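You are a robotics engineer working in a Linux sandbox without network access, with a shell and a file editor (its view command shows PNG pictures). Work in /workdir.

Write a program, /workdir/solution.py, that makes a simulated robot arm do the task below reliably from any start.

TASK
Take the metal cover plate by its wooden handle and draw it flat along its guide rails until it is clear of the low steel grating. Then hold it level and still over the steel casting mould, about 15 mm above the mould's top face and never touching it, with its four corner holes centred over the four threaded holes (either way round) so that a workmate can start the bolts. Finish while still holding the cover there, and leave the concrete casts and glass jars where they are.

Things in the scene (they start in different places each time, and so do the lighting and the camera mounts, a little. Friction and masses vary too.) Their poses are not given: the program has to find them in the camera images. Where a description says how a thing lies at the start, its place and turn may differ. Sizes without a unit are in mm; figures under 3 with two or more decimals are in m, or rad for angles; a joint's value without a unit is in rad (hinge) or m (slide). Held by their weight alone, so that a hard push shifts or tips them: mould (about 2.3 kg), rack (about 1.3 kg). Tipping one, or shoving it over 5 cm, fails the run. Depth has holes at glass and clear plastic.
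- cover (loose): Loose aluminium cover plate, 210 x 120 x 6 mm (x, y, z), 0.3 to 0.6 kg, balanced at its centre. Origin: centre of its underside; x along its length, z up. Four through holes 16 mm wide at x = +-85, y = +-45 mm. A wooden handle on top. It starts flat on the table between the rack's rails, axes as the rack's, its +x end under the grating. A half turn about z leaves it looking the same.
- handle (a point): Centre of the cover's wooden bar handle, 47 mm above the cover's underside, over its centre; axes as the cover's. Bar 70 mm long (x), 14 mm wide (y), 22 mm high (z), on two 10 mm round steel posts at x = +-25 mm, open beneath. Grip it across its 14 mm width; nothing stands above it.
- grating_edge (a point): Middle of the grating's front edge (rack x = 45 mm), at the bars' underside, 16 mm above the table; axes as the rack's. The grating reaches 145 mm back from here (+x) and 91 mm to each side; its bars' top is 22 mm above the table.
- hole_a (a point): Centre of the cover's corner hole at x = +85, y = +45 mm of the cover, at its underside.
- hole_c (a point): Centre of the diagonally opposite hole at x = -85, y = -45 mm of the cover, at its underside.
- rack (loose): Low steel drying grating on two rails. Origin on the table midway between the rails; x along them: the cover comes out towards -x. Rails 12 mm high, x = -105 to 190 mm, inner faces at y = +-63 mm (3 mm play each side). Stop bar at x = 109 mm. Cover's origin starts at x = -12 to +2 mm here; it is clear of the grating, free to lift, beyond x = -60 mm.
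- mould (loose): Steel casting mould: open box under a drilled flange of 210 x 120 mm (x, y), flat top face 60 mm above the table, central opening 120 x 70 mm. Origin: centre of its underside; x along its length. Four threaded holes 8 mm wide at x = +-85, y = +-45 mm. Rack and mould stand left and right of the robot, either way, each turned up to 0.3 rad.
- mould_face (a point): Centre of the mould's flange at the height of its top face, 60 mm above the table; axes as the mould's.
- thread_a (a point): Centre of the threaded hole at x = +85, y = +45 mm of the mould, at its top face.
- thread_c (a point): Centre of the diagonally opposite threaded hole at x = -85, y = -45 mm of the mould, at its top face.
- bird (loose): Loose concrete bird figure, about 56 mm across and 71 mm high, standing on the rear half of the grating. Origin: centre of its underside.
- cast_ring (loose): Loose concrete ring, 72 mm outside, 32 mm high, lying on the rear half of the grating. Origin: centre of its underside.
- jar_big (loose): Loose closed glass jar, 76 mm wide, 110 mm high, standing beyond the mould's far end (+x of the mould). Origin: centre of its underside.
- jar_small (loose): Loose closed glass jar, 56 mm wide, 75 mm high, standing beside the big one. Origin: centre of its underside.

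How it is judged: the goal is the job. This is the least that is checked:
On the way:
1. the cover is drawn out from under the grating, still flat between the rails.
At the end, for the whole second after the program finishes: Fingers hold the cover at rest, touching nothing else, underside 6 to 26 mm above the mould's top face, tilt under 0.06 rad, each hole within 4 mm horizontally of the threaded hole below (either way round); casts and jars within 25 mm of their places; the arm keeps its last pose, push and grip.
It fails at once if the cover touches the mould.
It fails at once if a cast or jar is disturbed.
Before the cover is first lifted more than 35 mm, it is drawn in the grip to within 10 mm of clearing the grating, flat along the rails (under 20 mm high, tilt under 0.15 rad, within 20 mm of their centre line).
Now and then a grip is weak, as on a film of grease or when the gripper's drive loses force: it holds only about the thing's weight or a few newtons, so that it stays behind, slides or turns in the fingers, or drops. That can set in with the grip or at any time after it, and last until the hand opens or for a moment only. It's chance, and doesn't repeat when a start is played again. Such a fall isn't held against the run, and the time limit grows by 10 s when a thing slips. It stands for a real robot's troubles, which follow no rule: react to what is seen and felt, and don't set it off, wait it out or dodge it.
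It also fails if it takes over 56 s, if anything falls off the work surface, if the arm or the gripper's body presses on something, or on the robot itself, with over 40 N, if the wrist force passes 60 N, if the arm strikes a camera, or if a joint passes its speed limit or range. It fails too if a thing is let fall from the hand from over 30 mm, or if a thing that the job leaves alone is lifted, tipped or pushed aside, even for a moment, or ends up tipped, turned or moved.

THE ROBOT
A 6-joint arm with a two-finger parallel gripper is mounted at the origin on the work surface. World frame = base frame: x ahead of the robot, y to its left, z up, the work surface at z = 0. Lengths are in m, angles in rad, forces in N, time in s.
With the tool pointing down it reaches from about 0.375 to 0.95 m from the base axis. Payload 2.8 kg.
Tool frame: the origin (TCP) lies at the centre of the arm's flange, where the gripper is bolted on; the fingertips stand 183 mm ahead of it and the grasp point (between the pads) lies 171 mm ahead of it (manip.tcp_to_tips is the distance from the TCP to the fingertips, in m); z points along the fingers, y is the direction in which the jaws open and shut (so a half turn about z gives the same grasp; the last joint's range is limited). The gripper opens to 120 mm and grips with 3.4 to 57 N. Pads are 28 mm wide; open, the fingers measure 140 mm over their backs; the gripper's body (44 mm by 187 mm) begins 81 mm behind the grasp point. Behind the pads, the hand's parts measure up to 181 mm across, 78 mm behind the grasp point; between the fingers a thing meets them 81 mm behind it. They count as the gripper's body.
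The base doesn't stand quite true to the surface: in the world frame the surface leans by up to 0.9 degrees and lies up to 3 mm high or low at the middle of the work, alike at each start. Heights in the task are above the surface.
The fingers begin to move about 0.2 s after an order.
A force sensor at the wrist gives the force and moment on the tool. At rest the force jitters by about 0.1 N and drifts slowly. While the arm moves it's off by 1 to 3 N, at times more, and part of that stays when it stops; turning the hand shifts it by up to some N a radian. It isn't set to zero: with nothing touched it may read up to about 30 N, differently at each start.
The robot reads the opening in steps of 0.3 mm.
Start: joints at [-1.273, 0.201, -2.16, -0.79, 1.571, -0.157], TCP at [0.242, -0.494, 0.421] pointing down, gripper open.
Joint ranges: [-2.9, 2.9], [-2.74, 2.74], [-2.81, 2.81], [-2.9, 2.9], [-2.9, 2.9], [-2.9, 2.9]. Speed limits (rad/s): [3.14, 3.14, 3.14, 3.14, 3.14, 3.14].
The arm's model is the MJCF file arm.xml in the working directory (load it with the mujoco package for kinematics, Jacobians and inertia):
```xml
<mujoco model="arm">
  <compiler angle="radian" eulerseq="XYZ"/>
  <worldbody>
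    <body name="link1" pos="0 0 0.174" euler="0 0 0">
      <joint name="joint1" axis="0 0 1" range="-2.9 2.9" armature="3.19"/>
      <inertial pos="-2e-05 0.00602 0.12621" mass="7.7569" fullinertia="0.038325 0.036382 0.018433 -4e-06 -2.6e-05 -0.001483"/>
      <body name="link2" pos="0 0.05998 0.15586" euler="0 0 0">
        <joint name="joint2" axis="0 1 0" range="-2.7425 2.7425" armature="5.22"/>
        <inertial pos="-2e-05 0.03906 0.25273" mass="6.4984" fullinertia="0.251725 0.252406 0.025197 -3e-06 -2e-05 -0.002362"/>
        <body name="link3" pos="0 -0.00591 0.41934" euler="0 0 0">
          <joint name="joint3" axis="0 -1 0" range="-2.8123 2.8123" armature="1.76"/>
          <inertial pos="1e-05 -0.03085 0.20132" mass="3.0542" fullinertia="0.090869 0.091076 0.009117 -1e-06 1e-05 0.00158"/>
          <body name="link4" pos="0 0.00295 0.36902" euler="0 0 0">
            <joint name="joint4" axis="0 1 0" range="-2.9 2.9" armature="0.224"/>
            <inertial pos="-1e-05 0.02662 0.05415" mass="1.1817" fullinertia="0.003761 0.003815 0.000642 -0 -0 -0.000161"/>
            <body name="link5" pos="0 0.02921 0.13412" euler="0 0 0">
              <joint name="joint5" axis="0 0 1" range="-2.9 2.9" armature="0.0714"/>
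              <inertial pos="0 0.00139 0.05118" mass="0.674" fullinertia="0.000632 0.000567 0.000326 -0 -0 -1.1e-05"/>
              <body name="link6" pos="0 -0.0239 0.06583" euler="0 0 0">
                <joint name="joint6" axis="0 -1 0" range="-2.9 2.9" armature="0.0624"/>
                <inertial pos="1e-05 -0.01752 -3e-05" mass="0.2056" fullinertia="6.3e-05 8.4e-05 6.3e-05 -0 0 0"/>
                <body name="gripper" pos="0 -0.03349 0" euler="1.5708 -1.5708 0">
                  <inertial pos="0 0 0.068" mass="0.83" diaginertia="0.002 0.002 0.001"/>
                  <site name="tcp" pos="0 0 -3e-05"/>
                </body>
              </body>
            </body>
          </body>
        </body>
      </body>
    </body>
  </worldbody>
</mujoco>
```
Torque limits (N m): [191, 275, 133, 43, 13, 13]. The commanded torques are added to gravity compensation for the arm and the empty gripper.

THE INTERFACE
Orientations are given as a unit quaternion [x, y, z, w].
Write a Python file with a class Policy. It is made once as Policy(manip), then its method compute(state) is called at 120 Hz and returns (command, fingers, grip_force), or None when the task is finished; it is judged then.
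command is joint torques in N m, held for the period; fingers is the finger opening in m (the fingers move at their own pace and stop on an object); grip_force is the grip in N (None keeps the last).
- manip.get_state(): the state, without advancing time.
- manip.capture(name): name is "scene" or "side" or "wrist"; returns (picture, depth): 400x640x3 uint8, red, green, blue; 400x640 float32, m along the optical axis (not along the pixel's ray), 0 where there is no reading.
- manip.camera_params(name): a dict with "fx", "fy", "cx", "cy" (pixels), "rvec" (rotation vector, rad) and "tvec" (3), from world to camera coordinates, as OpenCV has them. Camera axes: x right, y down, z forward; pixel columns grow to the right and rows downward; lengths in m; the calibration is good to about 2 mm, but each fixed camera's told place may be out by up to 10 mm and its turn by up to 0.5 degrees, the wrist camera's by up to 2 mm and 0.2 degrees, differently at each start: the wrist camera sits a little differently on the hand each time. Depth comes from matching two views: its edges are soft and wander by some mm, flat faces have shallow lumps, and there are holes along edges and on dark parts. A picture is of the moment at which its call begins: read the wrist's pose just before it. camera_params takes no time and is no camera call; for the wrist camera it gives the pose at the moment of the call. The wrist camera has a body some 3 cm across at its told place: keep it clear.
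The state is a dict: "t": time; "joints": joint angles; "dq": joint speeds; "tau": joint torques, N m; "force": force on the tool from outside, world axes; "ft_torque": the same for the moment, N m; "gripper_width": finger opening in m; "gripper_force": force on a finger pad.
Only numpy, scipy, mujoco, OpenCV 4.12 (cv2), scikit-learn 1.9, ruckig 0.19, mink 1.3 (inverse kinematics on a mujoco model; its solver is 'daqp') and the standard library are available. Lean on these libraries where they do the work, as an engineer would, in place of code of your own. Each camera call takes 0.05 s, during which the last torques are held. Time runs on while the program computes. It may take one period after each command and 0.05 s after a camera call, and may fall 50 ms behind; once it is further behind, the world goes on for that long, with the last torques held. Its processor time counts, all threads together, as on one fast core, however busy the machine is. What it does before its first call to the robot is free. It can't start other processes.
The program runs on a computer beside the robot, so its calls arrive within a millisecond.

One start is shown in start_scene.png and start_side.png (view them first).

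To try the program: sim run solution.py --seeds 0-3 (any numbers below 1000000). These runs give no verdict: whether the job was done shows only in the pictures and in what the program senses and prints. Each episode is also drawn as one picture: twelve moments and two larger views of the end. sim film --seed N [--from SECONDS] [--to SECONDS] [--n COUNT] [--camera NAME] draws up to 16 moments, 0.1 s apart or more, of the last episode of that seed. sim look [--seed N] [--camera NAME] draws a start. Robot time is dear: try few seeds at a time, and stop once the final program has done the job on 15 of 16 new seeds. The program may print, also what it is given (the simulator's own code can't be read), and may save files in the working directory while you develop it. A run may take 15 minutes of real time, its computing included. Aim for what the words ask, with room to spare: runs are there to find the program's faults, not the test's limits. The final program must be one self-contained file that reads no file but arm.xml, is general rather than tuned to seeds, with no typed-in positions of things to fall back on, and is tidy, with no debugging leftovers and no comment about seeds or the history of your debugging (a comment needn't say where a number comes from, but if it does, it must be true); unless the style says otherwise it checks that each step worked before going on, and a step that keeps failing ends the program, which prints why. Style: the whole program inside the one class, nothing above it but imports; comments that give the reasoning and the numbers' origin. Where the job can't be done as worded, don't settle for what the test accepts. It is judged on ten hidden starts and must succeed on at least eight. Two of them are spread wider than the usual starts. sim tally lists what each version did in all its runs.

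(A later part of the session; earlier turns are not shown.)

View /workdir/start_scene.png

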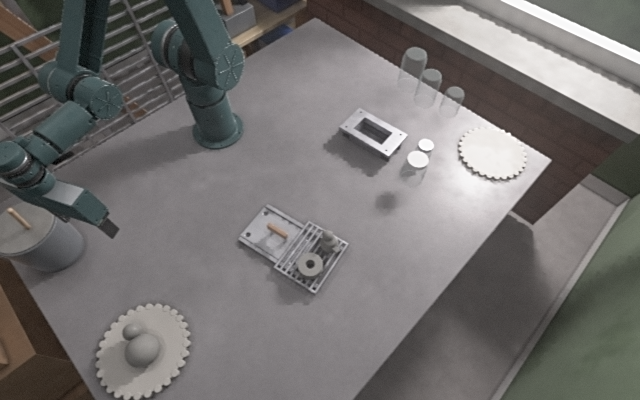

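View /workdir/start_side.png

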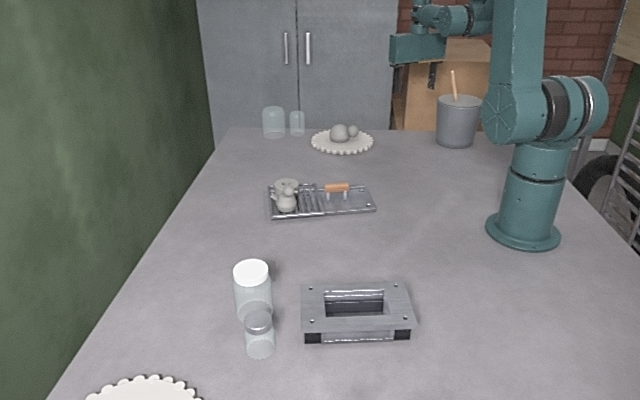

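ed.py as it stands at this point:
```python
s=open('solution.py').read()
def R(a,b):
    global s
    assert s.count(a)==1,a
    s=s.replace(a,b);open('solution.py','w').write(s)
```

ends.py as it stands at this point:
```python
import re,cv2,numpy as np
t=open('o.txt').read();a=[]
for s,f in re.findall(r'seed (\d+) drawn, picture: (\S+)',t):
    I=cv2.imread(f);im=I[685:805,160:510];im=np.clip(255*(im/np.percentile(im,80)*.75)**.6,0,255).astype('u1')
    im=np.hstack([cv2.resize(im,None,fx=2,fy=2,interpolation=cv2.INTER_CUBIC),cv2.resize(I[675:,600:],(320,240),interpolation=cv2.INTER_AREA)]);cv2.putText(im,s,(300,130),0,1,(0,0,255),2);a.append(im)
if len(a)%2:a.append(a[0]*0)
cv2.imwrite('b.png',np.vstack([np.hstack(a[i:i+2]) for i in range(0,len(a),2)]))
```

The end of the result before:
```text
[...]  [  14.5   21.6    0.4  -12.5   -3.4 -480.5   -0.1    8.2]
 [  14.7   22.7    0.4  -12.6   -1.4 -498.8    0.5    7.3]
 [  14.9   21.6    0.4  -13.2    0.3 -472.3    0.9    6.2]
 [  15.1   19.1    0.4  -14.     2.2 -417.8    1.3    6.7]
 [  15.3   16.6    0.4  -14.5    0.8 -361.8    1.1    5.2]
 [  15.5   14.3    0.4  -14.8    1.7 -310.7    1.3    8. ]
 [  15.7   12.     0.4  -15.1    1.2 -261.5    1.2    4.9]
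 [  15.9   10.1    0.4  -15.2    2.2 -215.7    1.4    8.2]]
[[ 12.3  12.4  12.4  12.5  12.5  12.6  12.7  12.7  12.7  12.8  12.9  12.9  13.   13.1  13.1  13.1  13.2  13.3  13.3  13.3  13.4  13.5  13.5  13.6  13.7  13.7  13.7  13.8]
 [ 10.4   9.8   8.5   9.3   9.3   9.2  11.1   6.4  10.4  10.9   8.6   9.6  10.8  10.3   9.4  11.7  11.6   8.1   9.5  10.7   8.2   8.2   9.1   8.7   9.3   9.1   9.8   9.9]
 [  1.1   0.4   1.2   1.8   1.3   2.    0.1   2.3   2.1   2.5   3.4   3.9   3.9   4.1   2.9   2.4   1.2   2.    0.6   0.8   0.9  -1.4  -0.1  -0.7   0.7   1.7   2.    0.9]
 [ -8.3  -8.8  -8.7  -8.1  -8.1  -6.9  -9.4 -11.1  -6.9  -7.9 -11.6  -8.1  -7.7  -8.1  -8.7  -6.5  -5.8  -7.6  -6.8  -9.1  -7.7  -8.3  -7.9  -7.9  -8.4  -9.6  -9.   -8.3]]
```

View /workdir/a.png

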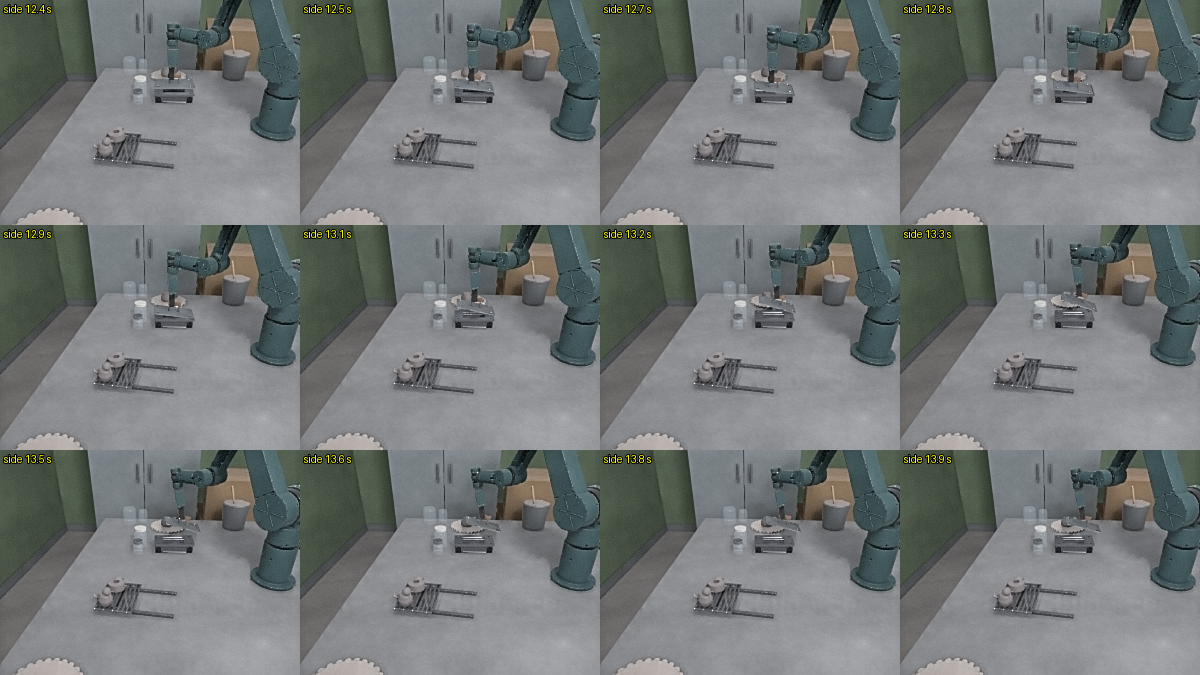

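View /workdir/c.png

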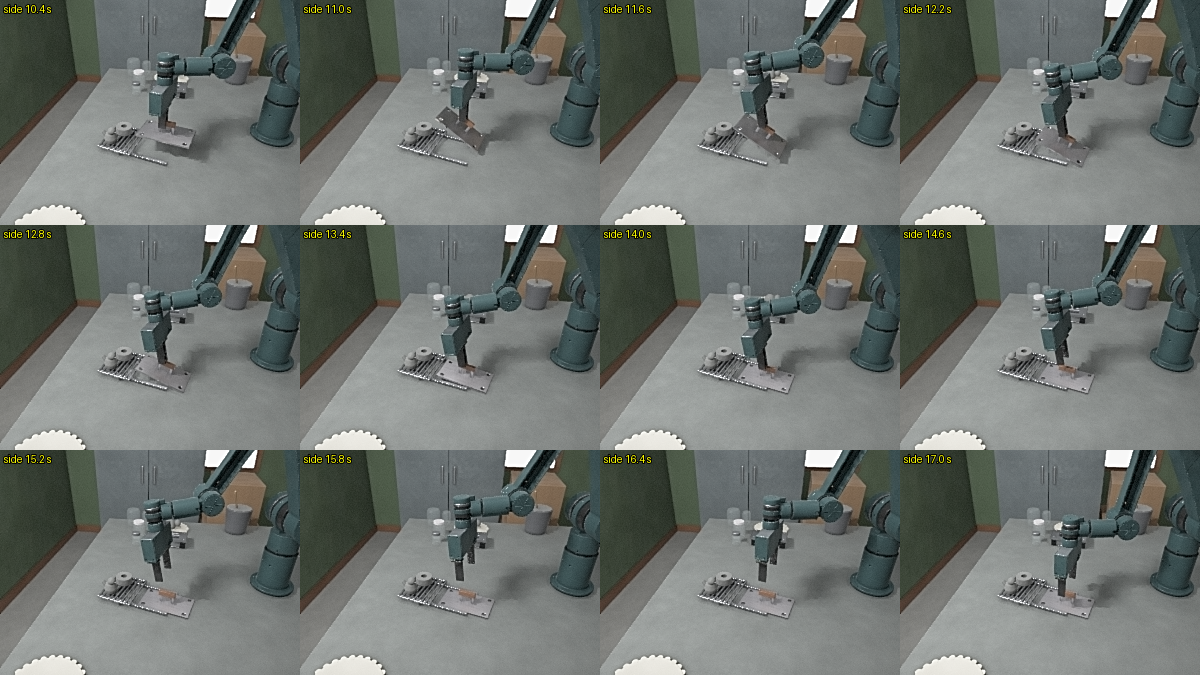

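```bash
cd /workdir; python - <<'E'
import pickle,glob,numpy as np
np.set_printoptions(precision=1,suppress=True,linewidth=200)
for f in sorted(glob.glob('data/r_*')):
    D=pickle.load(open(f,'rb'));print(f,D['in_hand'][:3,3]*1e3,len(D['obs']))
from ed import R
R("drop = self.held()[2, 3] - spot[2, 3] - 0.035","drop = self.apply(self.held(), self.CORNERS)[:, 2].min() - spot[2, 3] - 0.035")
R("        corners = self.PLATE_HALF * np.sign(self.HOLES)\n","")
R("@ cover, corners)","@ cover, self.CORNERS)")
R("    COVER_HOLE_RADIUS =","    CORNERS = PLATE_HALF * np.sign(HOLES)\n    COVER_HOLE_RADIUS =")
R("max_force=12.0)\n        yield from self.settle()","max_force=12.0)\n        yield from self.settle()")
R("# It can slide 31 mm before it leaves the pads, so it may land that much early.","# It can slide 31 mm (BITE and half the bar) within the pads, so may land that much early.")
E
sim run solution.py --seeds 100-107 > o.txt; grep -v -e drawn -e printed o.txt; python ends.py
```

View /workdir/b.png

```text
data/r_15192938.pkl [ -2.6  -0.2 204. ] 3936
data/r_15193955.pkl [ -1.9   0.7 203.8] 4305
data/r_15195355.pkl [ -2.7  -0.7 204. ] 3452
data/r_15198702.pkl [ -1.8   0.6 203.6] 3777
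data/r_15221761.pkl [ -2.3  -0.6 204.1] 4397
data/r_15223617.pkl [ -2.4   0.9 204. ] 3958
data/r_15268283.pkl [ -2.9  -1.4 204. ] 4540
data/r_15293313.pkl [ -2.3   0.6 204.1] 4120
data/r_15322329.pkl [ -2.4  -0.4 204. ] 3351
data/r_15351205.pkl [ -2.8   1.1 204.1] 3719
data/r_15374735.pkl [ -1.4   0.4 203.7] 3686
data/r_15440955.pkl [ -2.3  -2.  203.9] 5009
data/r_15471380.pkl [ -1.6  -0.1 203.6] 3744
data/r_15503207.pkl [ -2.2  -0.5 203.8] 4220
seed 100: ran (14.32 s, 0.15 s of it while the program computed)
  peaks (forces smoothed over 0.04 s; joint_speed as a share of its limit): {'wrist_N': 5.06, 'joint_speed': 0.53}
     13.0 s  holding the cover 15.4 mm over the mould, worst hole 0.3 mm off as measured
seed 101: ran (14.48 s, 0.15 s of it while the program computed)
  peaks (forces smoothed over 0.04 s; joint_speed as a share of its limit): {'wrist_N': 6.76, 'joint_speed': 0.45}
     13.2 s  holding the cover 15.1 mm over the mould, worst hole 0.4 mm off as measured
seed 102: ran (15.9 s, 0.15 s of it while the program computed)
  peaks (forces smoothed over 0.04 s; joint_speed as a share of its limit): {'wrist_N': 7.35, 'joint_speed': 0.39}
     14.6 s  holding the cover 14.8 mm over the mould, worst hole 0.8 mm off as measured
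seed 103: ran (20.77 s, 0.15 s of it while the program computed)
  peaks (forces smoothed over 0.04 s; joint_speed as a share of its limit): {'wrist_N': 4.3, 'joint_speed': 0.43}
      8.4 s  the grip has gone weak; letting go safely to grip afresh
     19.5 s  holding the cover 15.3 mm over the mould, worst hole 0.9 mm off as measured
seed 104: ran (14.42 s, 0.14 s of it while the program computed)
  peaks (forces smoothed over 0.04 s; joint_speed as a share of its limit): {'wrist_N': 6.66, 'joint_speed': 0.4}
     13.1 s  holding the cover 15.4 mm over the mould, worst hole 0.4 mm off as measured
seed 105: ran (20.42 s, 0.15 s of it while the program computed)
  peaks (forces smoothed over 0.04 s; joint_speed as a share of its limit): {'wrist_N': 6.57, 'joint_speed': 0.33}
      7.9 s  the grip has gone weak; letting go safely to grip afresh
     19.1 s  holding the cover 15.2 mm over the mould, worst hole 0.6 mm off as measured
seed 106: ran (15.57 s, 0.15 s of it while the program computed)
  peaks (forces smoothed over 0.04 s; joint_speed as a share of its limit): {'wrist_N': 5.03, 'joint_speed': 0.48}
     14.3 s  holding the cover 15.2 mm over the mould, worst hole 0.4 mm off as measured
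seed 107: ran (14.37 s, 0.17 s of it while the program computed)
  peaks (forces smoothed over 0.04 s; joint_speed as a share of its limit): {'wrist_N': 6.18, 'joint_speed': 0.37}
     13.1 s  holding the cover 15.2 mm over the mould, worst hole 0.3 mm off as measured
8 run
```

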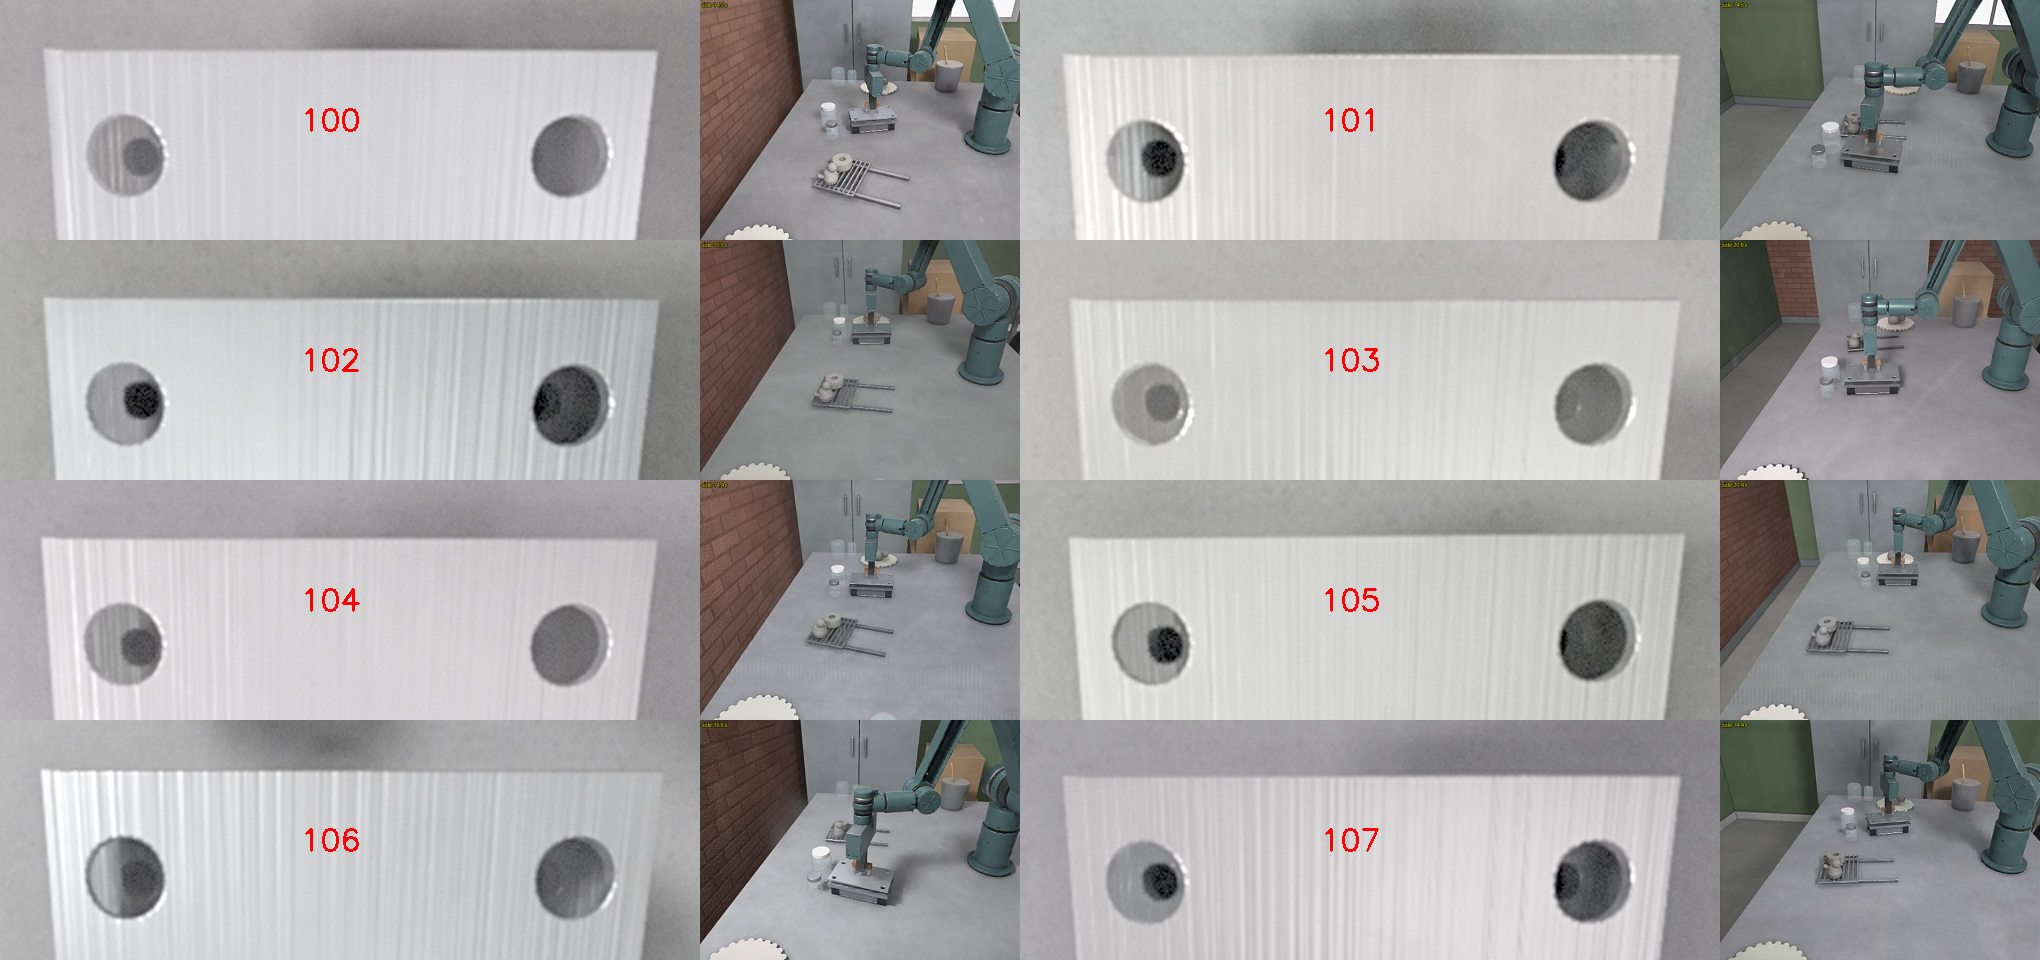

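```bash
cd /workdir; python - <<'E'
from ed import R
R('''            self.cover = cover
        if self.rack''','''            # The bar's outline reads about 2 mm towards the camera, compared with the holes of
            # the lifted cover. Gripped off its balance point, the cover would tip in a weak grip.
            self.cover = cover @ self.frame(x=-0.002)
        if self.rack''')
E
sim run solution.py --seeds 200-207 > o.txt; grep -v -e drawn -e printed o.txt; python ends.py; cp o.txt o1.txt
```

View /workdir/b.png

```text
seed 200: ran (15.16 s, 0.15 s of it while the program computed)
  peaks (forces smoothed over 0.04 s; joint_speed as a share of its limit): {'wrist_N': 5.11, 'joint_speed': 0.36}
     13.9 s  holding the cover 15.2 mm over the mould, worst hole 0.3 mm off as measured
seed 201: ran (14.12 s, 0.15 s of it while the program computed)
  peaks (forces smoothed over 0.04 s; joint_speed as a share of its limit): {'wrist_N': 4.85, 'joint_speed': 0.36}
     12.8 s  holding the cover 15.3 mm over the mould, worst hole 0.3 mm off as measured
seed 202: ran (14.39 s, 0.15 s of it while the program computed)
  peaks (forces smoothed over 0.04 s; joint_speed as a share of its limit): {'wrist_N': 5.45, 'joint_speed': 0.38}
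     13.1 s  holding the cover 15.3 mm over the mould, worst hole 0.3 mm off as measured
seed 203: ran (14.4 s, 0.15 s of it while the program computed)
  peaks (forces smoothed over 0.04 s; joint_speed as a share of its limit): {'wrist_N': 5.68, 'joint_speed': 0.37}
     13.1 s  holding the cover 15.4 mm over the mould, worst hole 0.9 mm off as measured
seed 204: ran (15.23 s, 0.14 s of it while the program computed)
  peaks (forces smoothed over 0.04 s; joint_speed as a share of its limit): {'wrist_N': 6.39, 'joint_speed': 0.36}
     13.9 s  holding the cover 15.1 mm over the mould, worst hole 0.3 mm off as measured
seed 205: ran (26.86 s, 0.15 s of it while the program computed)
  peaks (forces smoothed over 0.04 s; joint_speed as a share of its limit): {'wrist_N': 5.56, 'joint_speed': 0.37}
     13.5 s  the cover slid 5.9 mm and turned 0.007 rad in the fingers; letting go safely to grip afresh
     25.6 s  holding the cover 15.0 mm over the mould, worst hole 0.4 mm off as measured
seed 206: ran (14.39 s, 0.15 s of it while the program computed)
  peaks (forces smoothed over 0.04 s; joint_speed as a share of its limit): {'wrist_N': 6.05, 'joint_speed': 0.54}
     13.1 s  holding the cover 14.9 mm over the mould, worst hole 0.8 mm off as measured
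seed 207: ran (16.42 s, 0.15 s of it while the program computed)
  peaks (forces smoothed over 0.04 s; joint_speed as a share of its limit): {'wrist_N': 4.54, 'joint_speed': 0.35}
     15.1 s  holding the cover 15.2 mm over the mould, worst hole 0.4 mm off as measured
8 run
```

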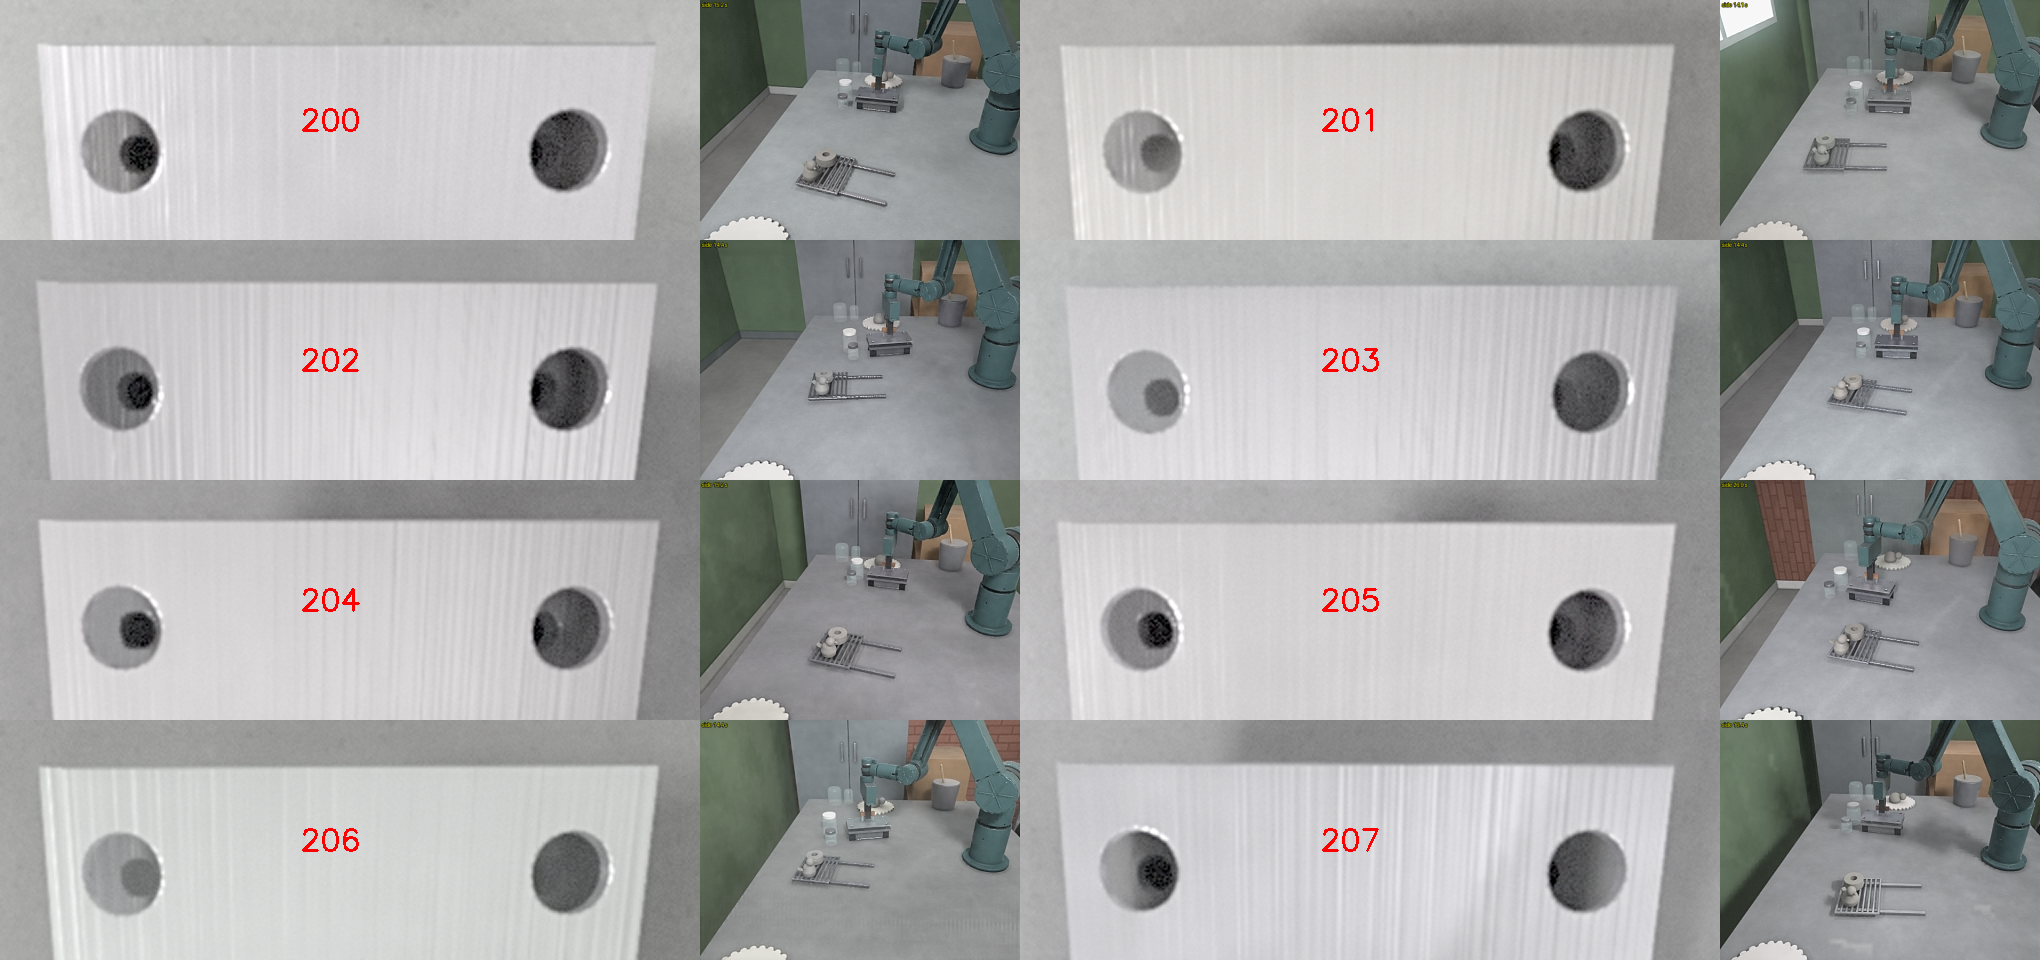

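```bash
cd /workdir; cp $(sim film --seed 205 --from 13.1 --to 14.7 --n 12 --camera wrist | cut -d' ' -f2) a.png; cp $(sim film --seed 205 --from 13.4 --to 14.4 --n 6 --camera side | cut -d' ' -f2) c.png; python -c "
import cv2;cv2.imwrite('c.png',cv2.resize(cv2.imread('c.png'),None,fx=1.8,fy=1.8,interpolation=cv2.INTER_CUBIC))"
sim run solution.py --seeds 208-215 > o.txt; grep -v -e drawn -e printed o.txt; python ends.py
```

View /workdir/a.png

View /workdir/c.png

View /workdir/b.png

```text
seed 208: ran (15.37 s, 0.15 s of it while the program computed)
  peaks (forces smoothed over 0.04 s; joint_speed as a share of its limit): {'wrist_N': 6.32, 'joint_speed': 0.41}
     14.1 s  holding the cover 15.2 mm over the mould, worst hole 0.3 mm off as measured
seed 209: ran (15.09 s, 0.15 s of it while the program computed)
  peaks (forces smoothed over 0.04 s; joint_speed as a share of its limit): {'wrist_N': 6.46, 'joint_speed': 0.45}
     13.8 s  holding the cover 15.0 mm over the mould, worst hole 0.5 mm off as measured
seed 210: ran (15.94 s, 0.15 s of it while the program computed)
  peaks (forces smoothed over 0.04 s; joint_speed as a share of its limit): {'wrist_N': 4.7, 'joint_speed': 0.5}
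     14.6 s  holding the cover 14.6 mm over the mould, worst hole 0.6 mm off as measured
seed 211: ran (19.79 s, 0.15 s of it while the program computed)
  peaks (forces smoothed over 0.04 s; joint_speed as a share of its limit): {'wrist_N': 9.73, 'joint_speed': 0.36}
      8.8 s  the cover slid 2.9 mm and turned 0.002 rad in the fingers; letting go safely to grip afresh
      8.9 s  setting down ended early: the hand met resistance
     18.5 s  holding the cover 15.3 mm over the mould, worst hole 0.9 mm off as measured
seed 212: ran (15.94 s, 0.15 s of it while the program computed)
  peaks (forces smoothed over 0.04 s; joint_speed as a share of its limit): {'wrist_N': 6.83, 'joint_speed': 0.47}
     14.6 s  holding the cover 15.2 mm over the mould, worst hole 0.8 mm off as measured
seed 213: ran (14.57 s, 0.16 s of it while the program computed)
  peaks (forces smoothed over 0.04 s; joint_speed as a share of its limit): {'wrist_N': 5.04, 'joint_speed': 0.5}
     13.3 s  holding the cover 15.0 mm over the mould, worst hole 0.7 mm off as measured
seed 214: ran (14.34 s, 0.15 s of it while the program computed)
  peaks (forces smoothed over 0.04 s; joint_speed as a share of its limit): {'wrist_N': 7.11, 'joint_speed': 0.38}
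     13.0 s  holding the cover 15.2 mm over the mould, worst hole 0.2 mm off as measured
seed 215: ran (14.98 s, 0.15 s of it while the program computed)
  peaks (forces smoothed over 0.04 s; joint_speed as a share of its limit): {'wrist_N': 5.23, 'joint_speed': 0.36}
     13.7 s  holding the cover 15.0 mm over the mould, worst hole 0.8 mm off as measured
8 run
```

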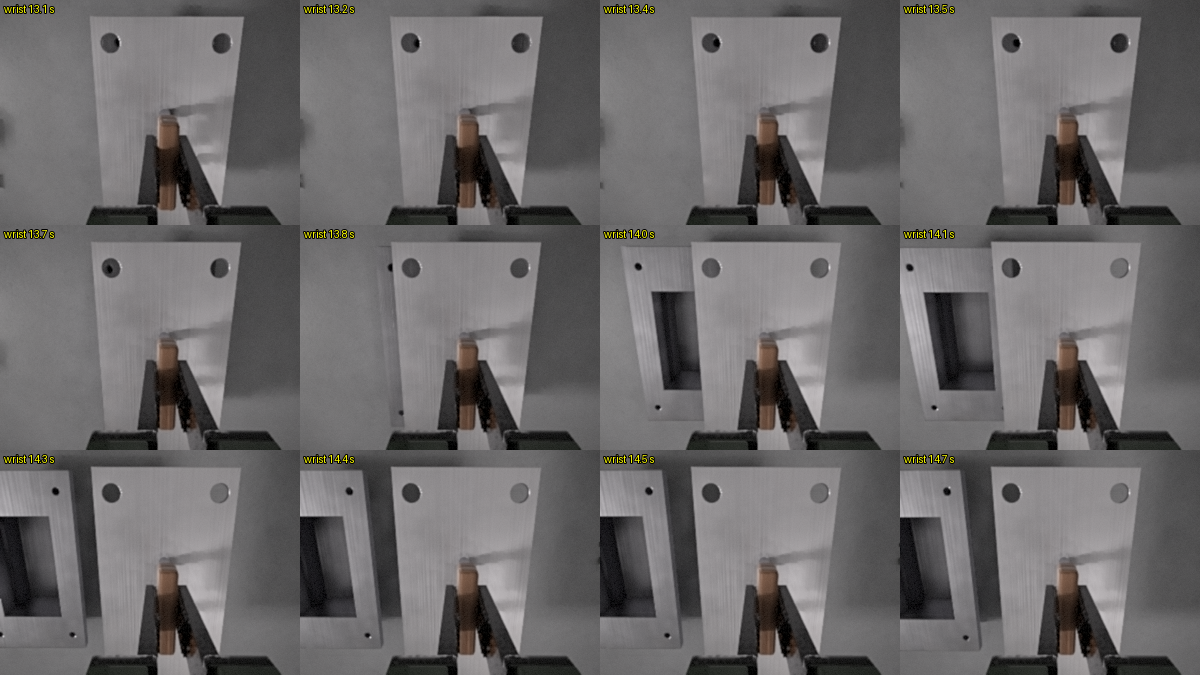

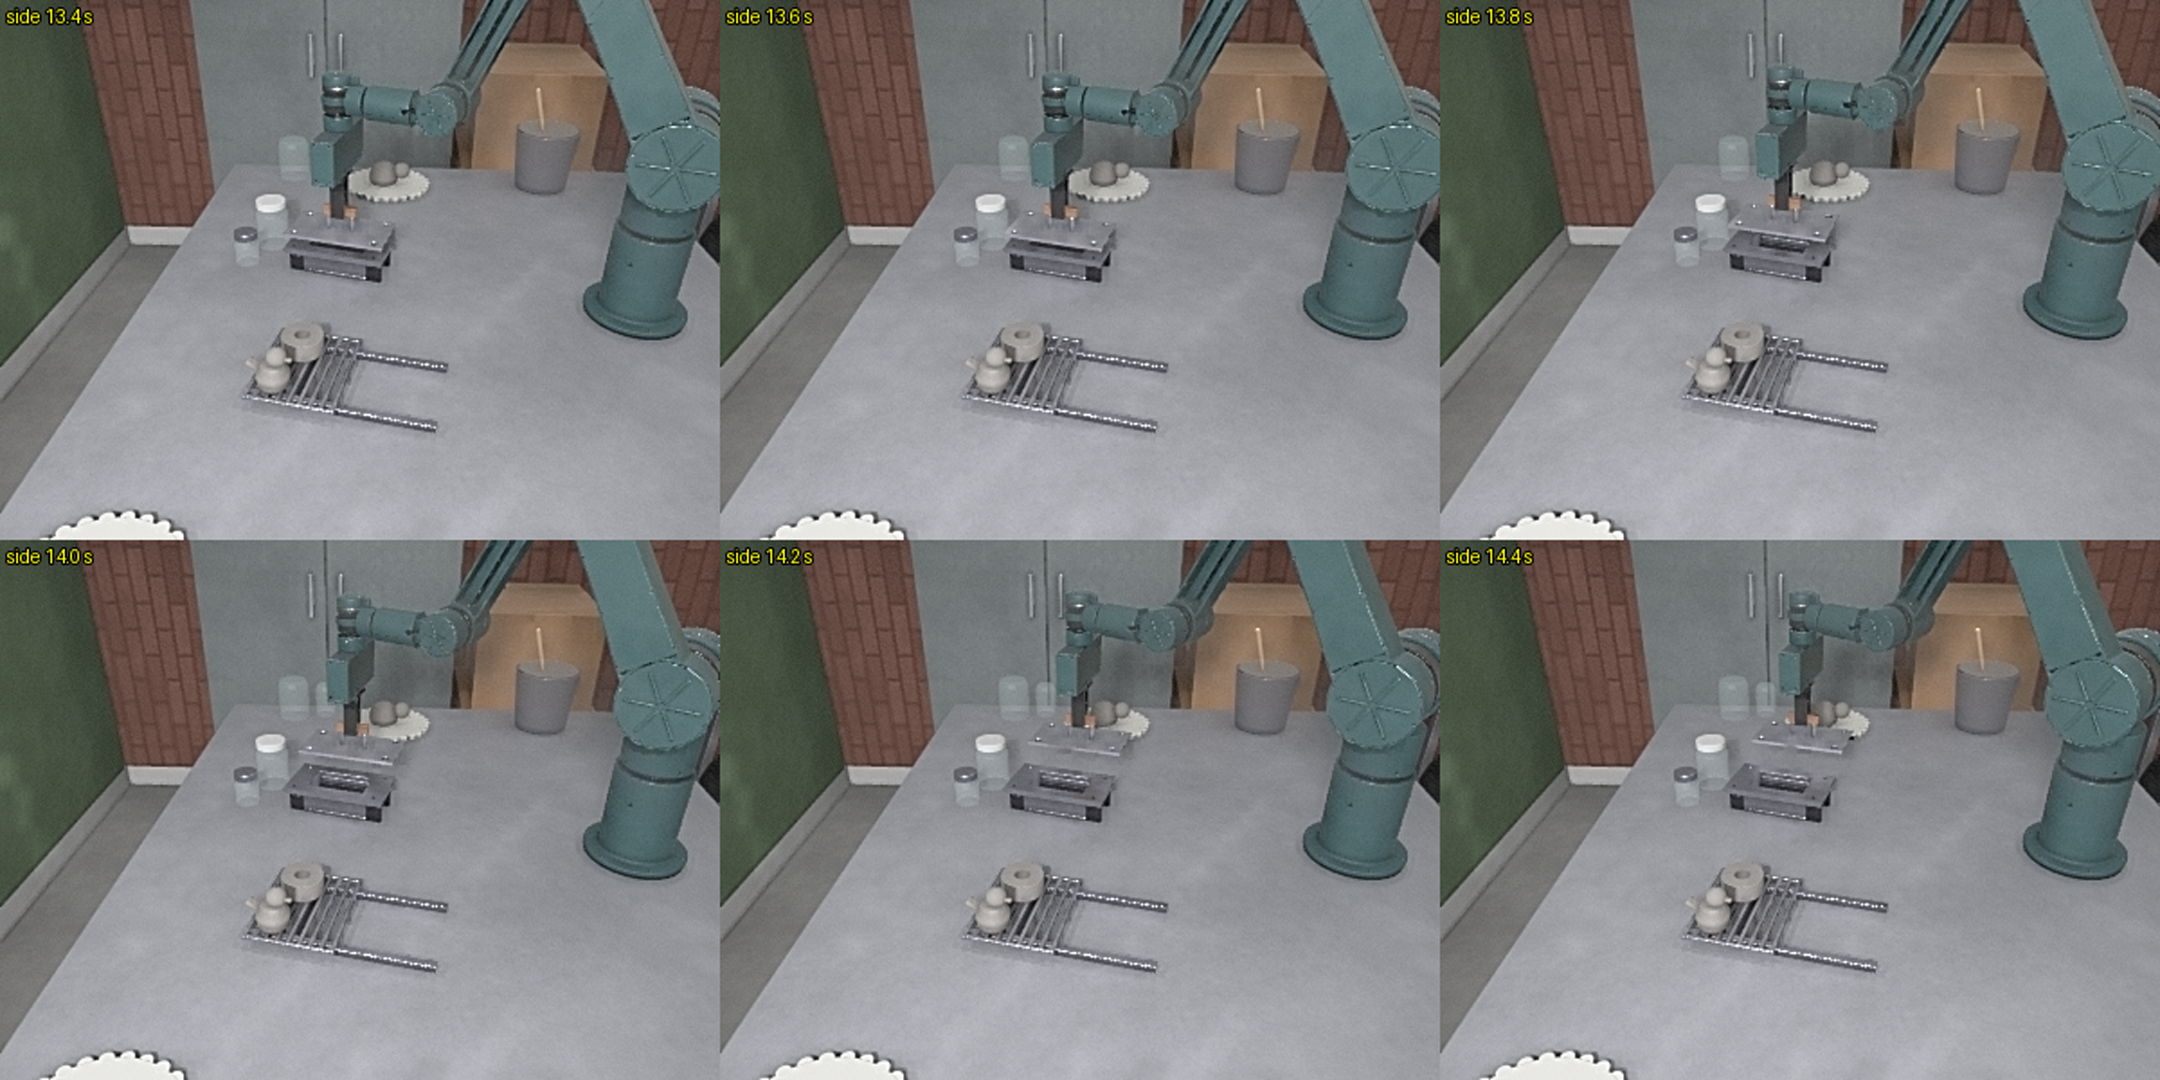

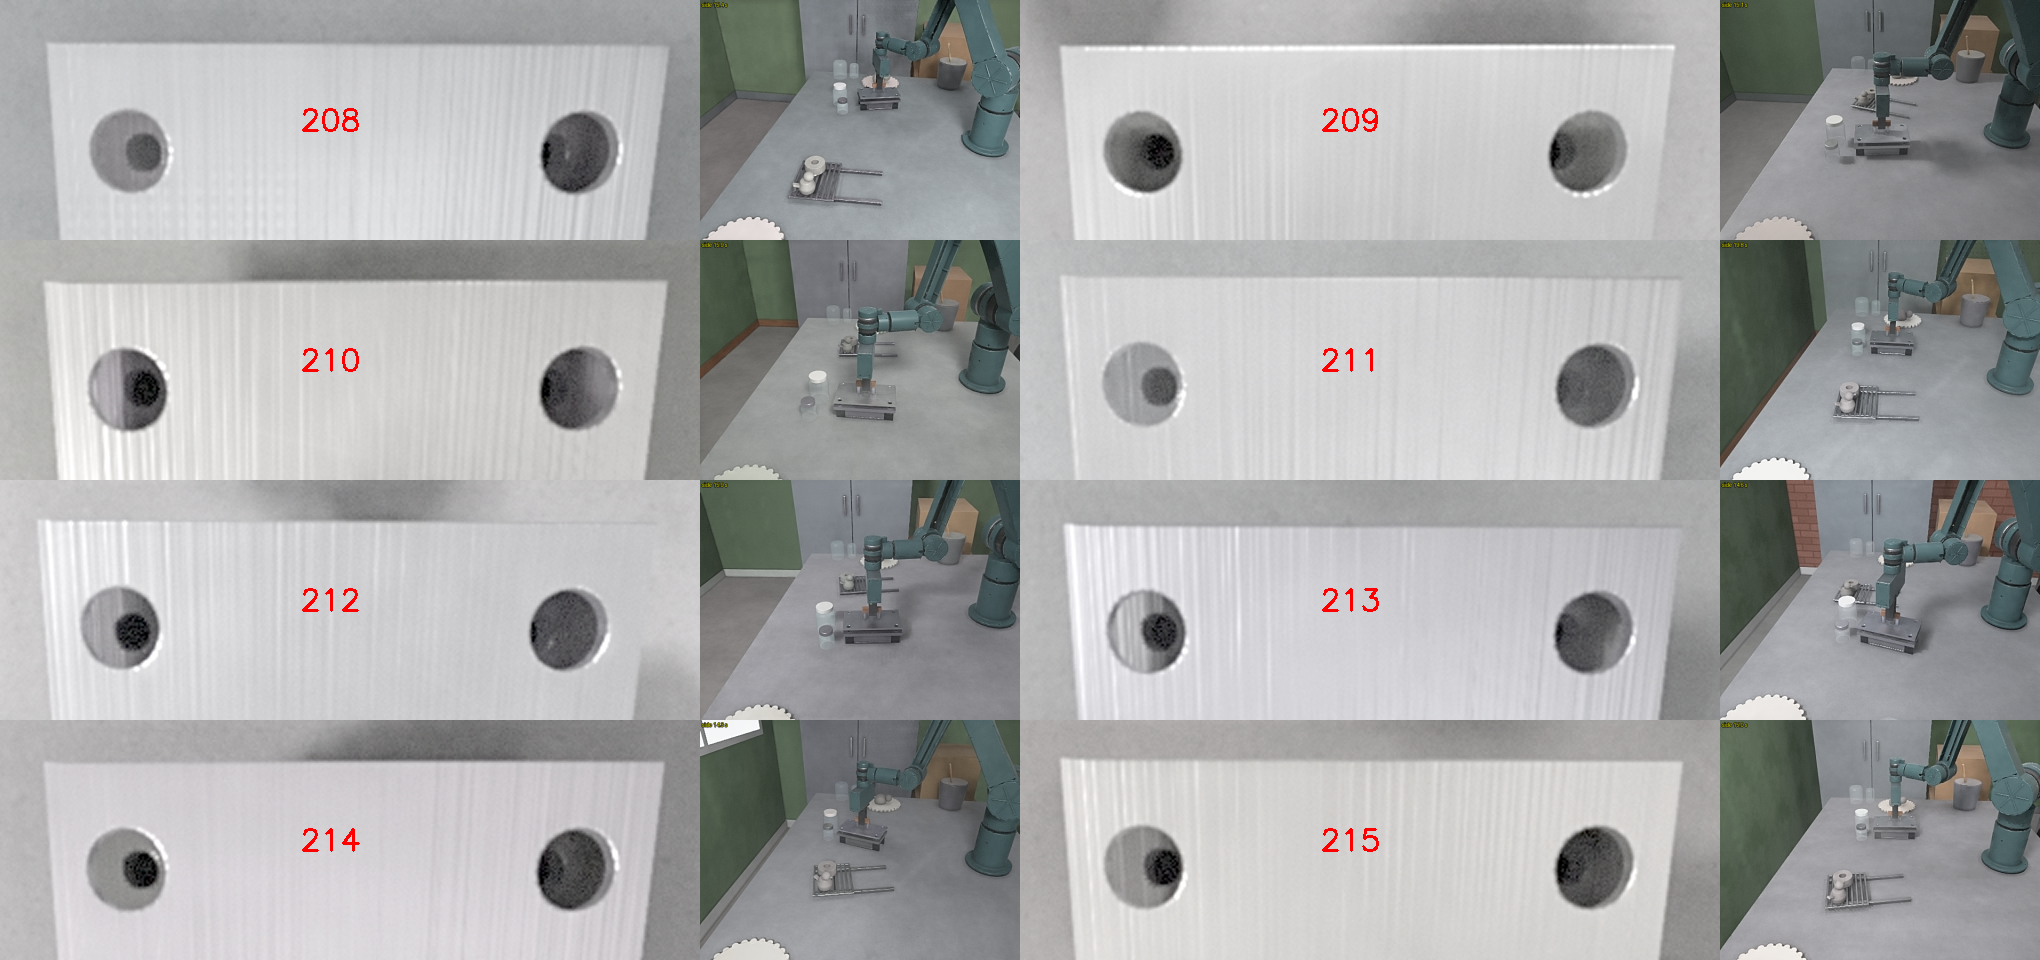

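```bash
cd /workdir; python - <<'E'
import re,cv2,numpy as np
a=[]
for s,f in re.findall(r'seed (\d+) drawn, picture: (\S+)',open('o1.txt').read()+open('o.txt').read()):
    I=cv2.imread(f,0);A=I[:225,:300];B=I[450:675,900:]
    im=cv2.resize(np.dstack([B,B,A])[50:200,60:260],None,fx=2.4,fy=2.4,interpolation=cv2.INTER_CUBIC);cv2.putText(im,s,(5,25),0,.8,(0,255,255),2);a.append(im)
cv2.imwrite('pics/first_vs_last.png',np.vstack([np.hstack(a[i:i+4]) for i in range(0,16,4)]))
E
sim tally | tail -12; mkdir -p dev; mv $(ls *.py *.txt *.sh | grep -v '^solution.py') a*.png b.png c.png d?.png data dev/; rm -rf __pycache__; ls; grep -n -i -e seed -e pickle -e 'open(' solution.py; head -14 solution.py
```

View /workdir/pics/first_vs_last.png

```text
version 7, h.py: 1 runs, on seeds 3; peak wrist force 1 N, highest fall 0 mm, largest shift of a thing to be left alone 0 mm
version 8, dev.py: 6 runs, on seeds 4-9; peak wrist force 6 N, highest fall 0 mm, largest shift of a thing to be left alone 0 mm
version 9, f1.py: 1 runs, on seeds 10; peak wrist force 7 N, highest fall 0 mm, largest shift of a thing to be left alone 1 mm
version 10, f2.py: 1 runs, on seeds 11; peak wrist force 5 N, highest fall 0 mm, largest shift of a thing to be left alone 0 mm
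version 11, f3.py: 1 runs, on seeds 12; peak wrist force 7 N, highest fall 51 mm, largest shift of a thing to be left alone 0 mm
version 12, f4.py: 1 runs, on seeds 13; peak wrist force 6 N, highest fall 0 mm, largest shift of a thing to be left alone 0 mm
version 13, f5.py: 1 runs, on seeds 14; peak wrist force 4 N, highest fall 48 mm, largest shift of a thing to be left alone 0 mm
version 14, f1.py: 1 runs, on seeds 15; peak wrist force 7 N, highest fall 0 mm, largest shift of a thing to be left alone 0 mm
version 15, f2.py: 1 runs, on seeds 16; peak wrist force 6 N, highest fall 53 mm, largest shift of a thing to be left alone 0 mm
version 16, f3.py: 1 runs, on seeds 17; peak wrist force 8 N, highest fall 0 mm, largest shift of a thing to be left alone 0 mm
version 17, solution.py: 8 runs, on seeds 100-107; peak wrist force 7 N, highest fall 0 mm, largest shift of a thing to be left alone 0 mm
version 18, solution.py as it stands: 16 runs, on seeds 200-215; peak wrist force 10 N, highest fall 0 mm, largest shift of a thing to be left alone 0 mm
arm.xml
dev
pics
solution.py
start_scene.png
start_side.png
273:        self.require(self.hand_open(), "the fingers do not open")
278:    def hand_open(self):
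from contextlib import suppress
from itertools import product
from types import SimpleNamespace

import cv2
import mujoco
import numpy as np
import ruckig
from numpy.linalg import inv, norm
from scipy.optimize import least_squares


class Policy:
    """Draws the cover out of its rack and holds it over the mould, holes aligned.
```

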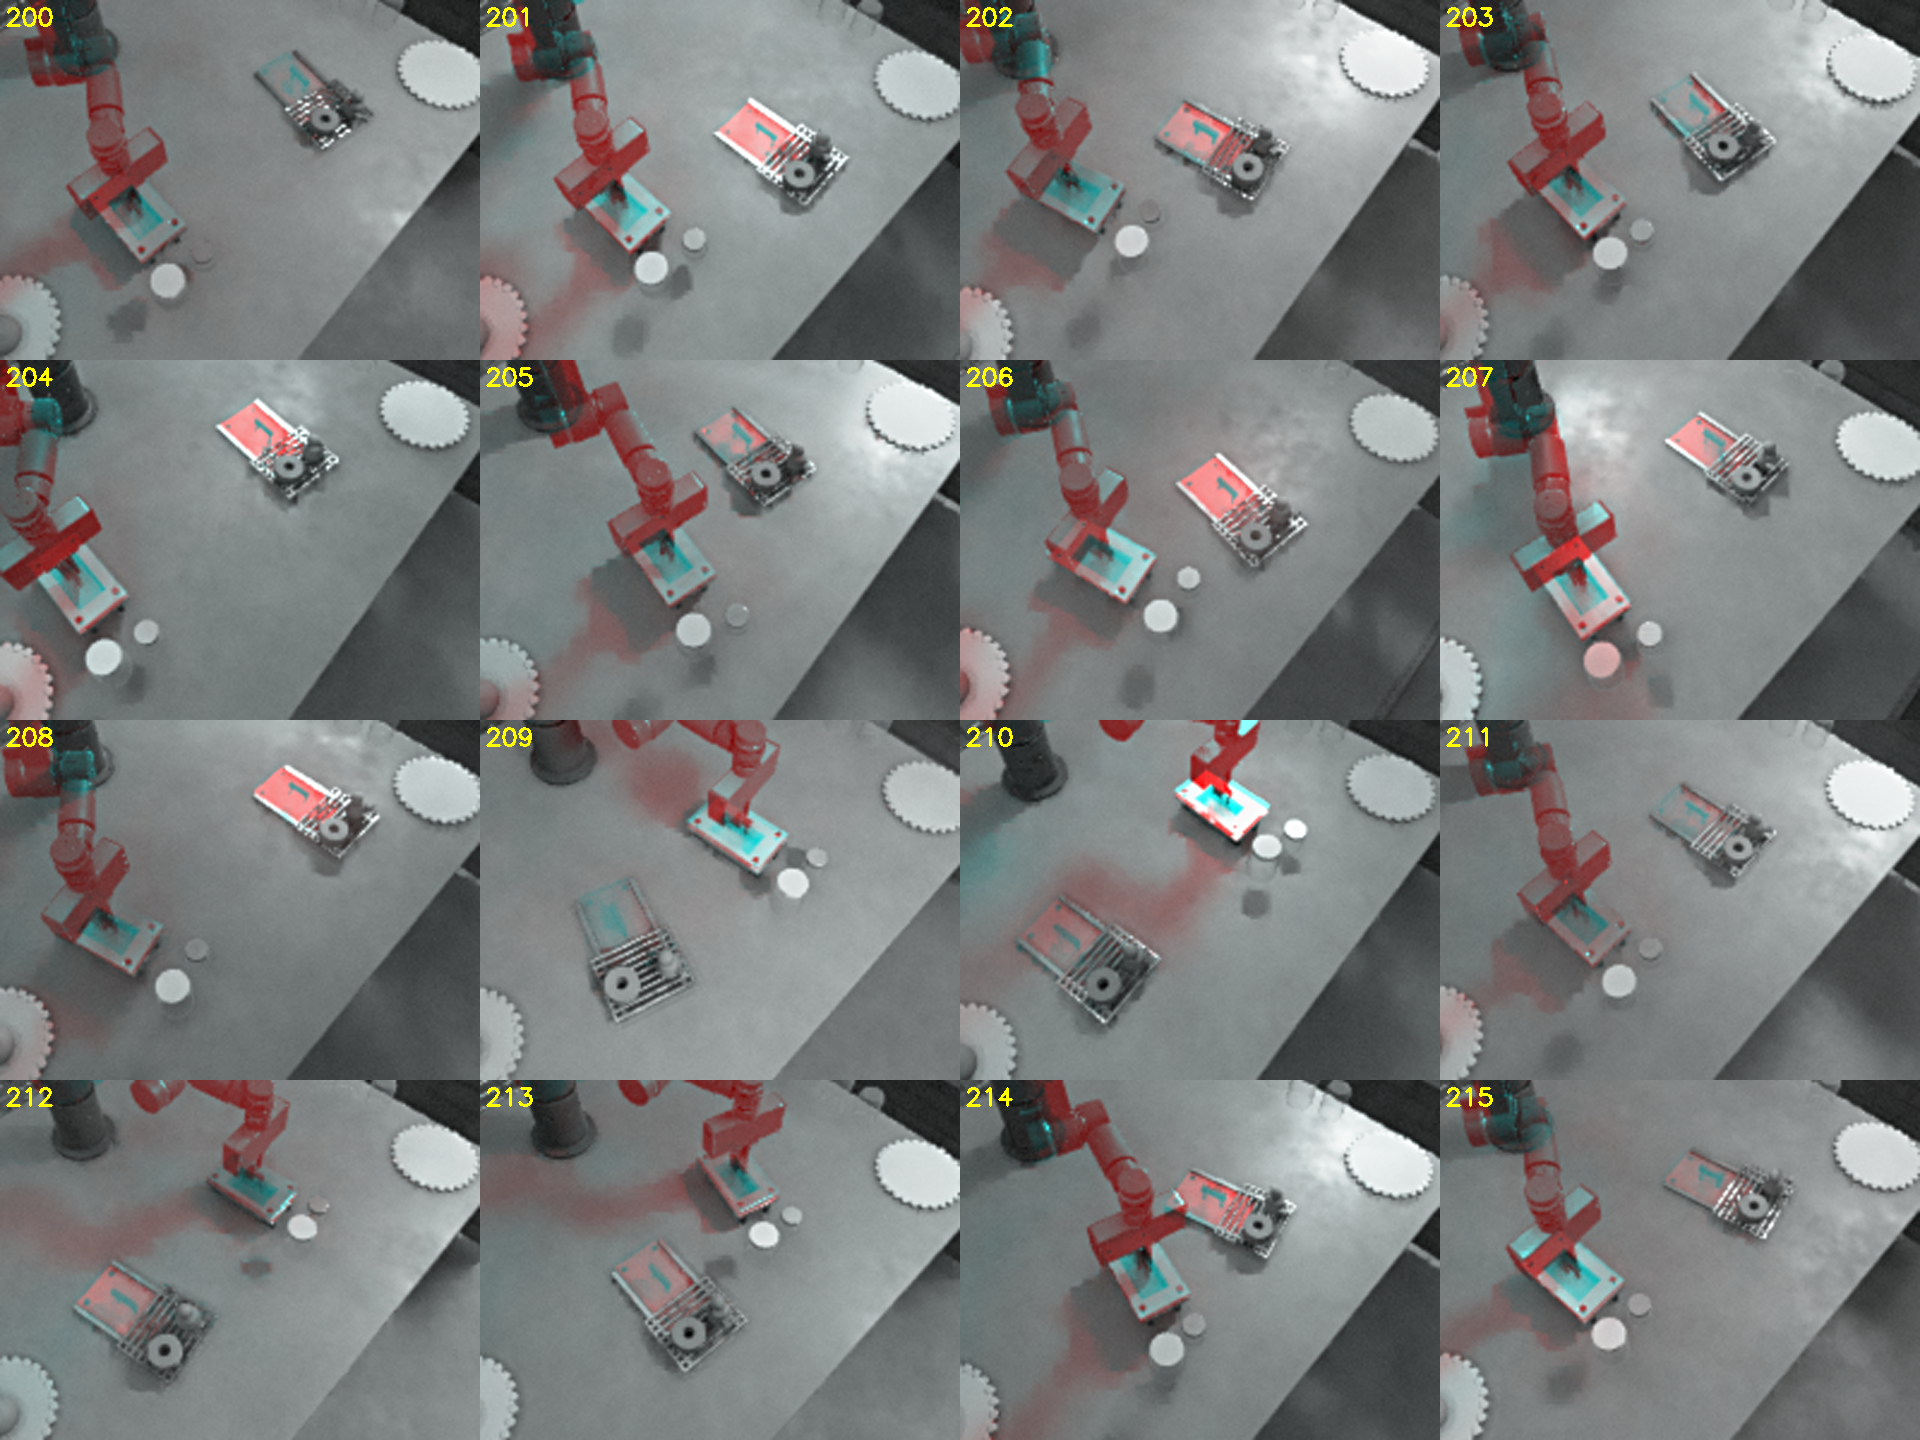

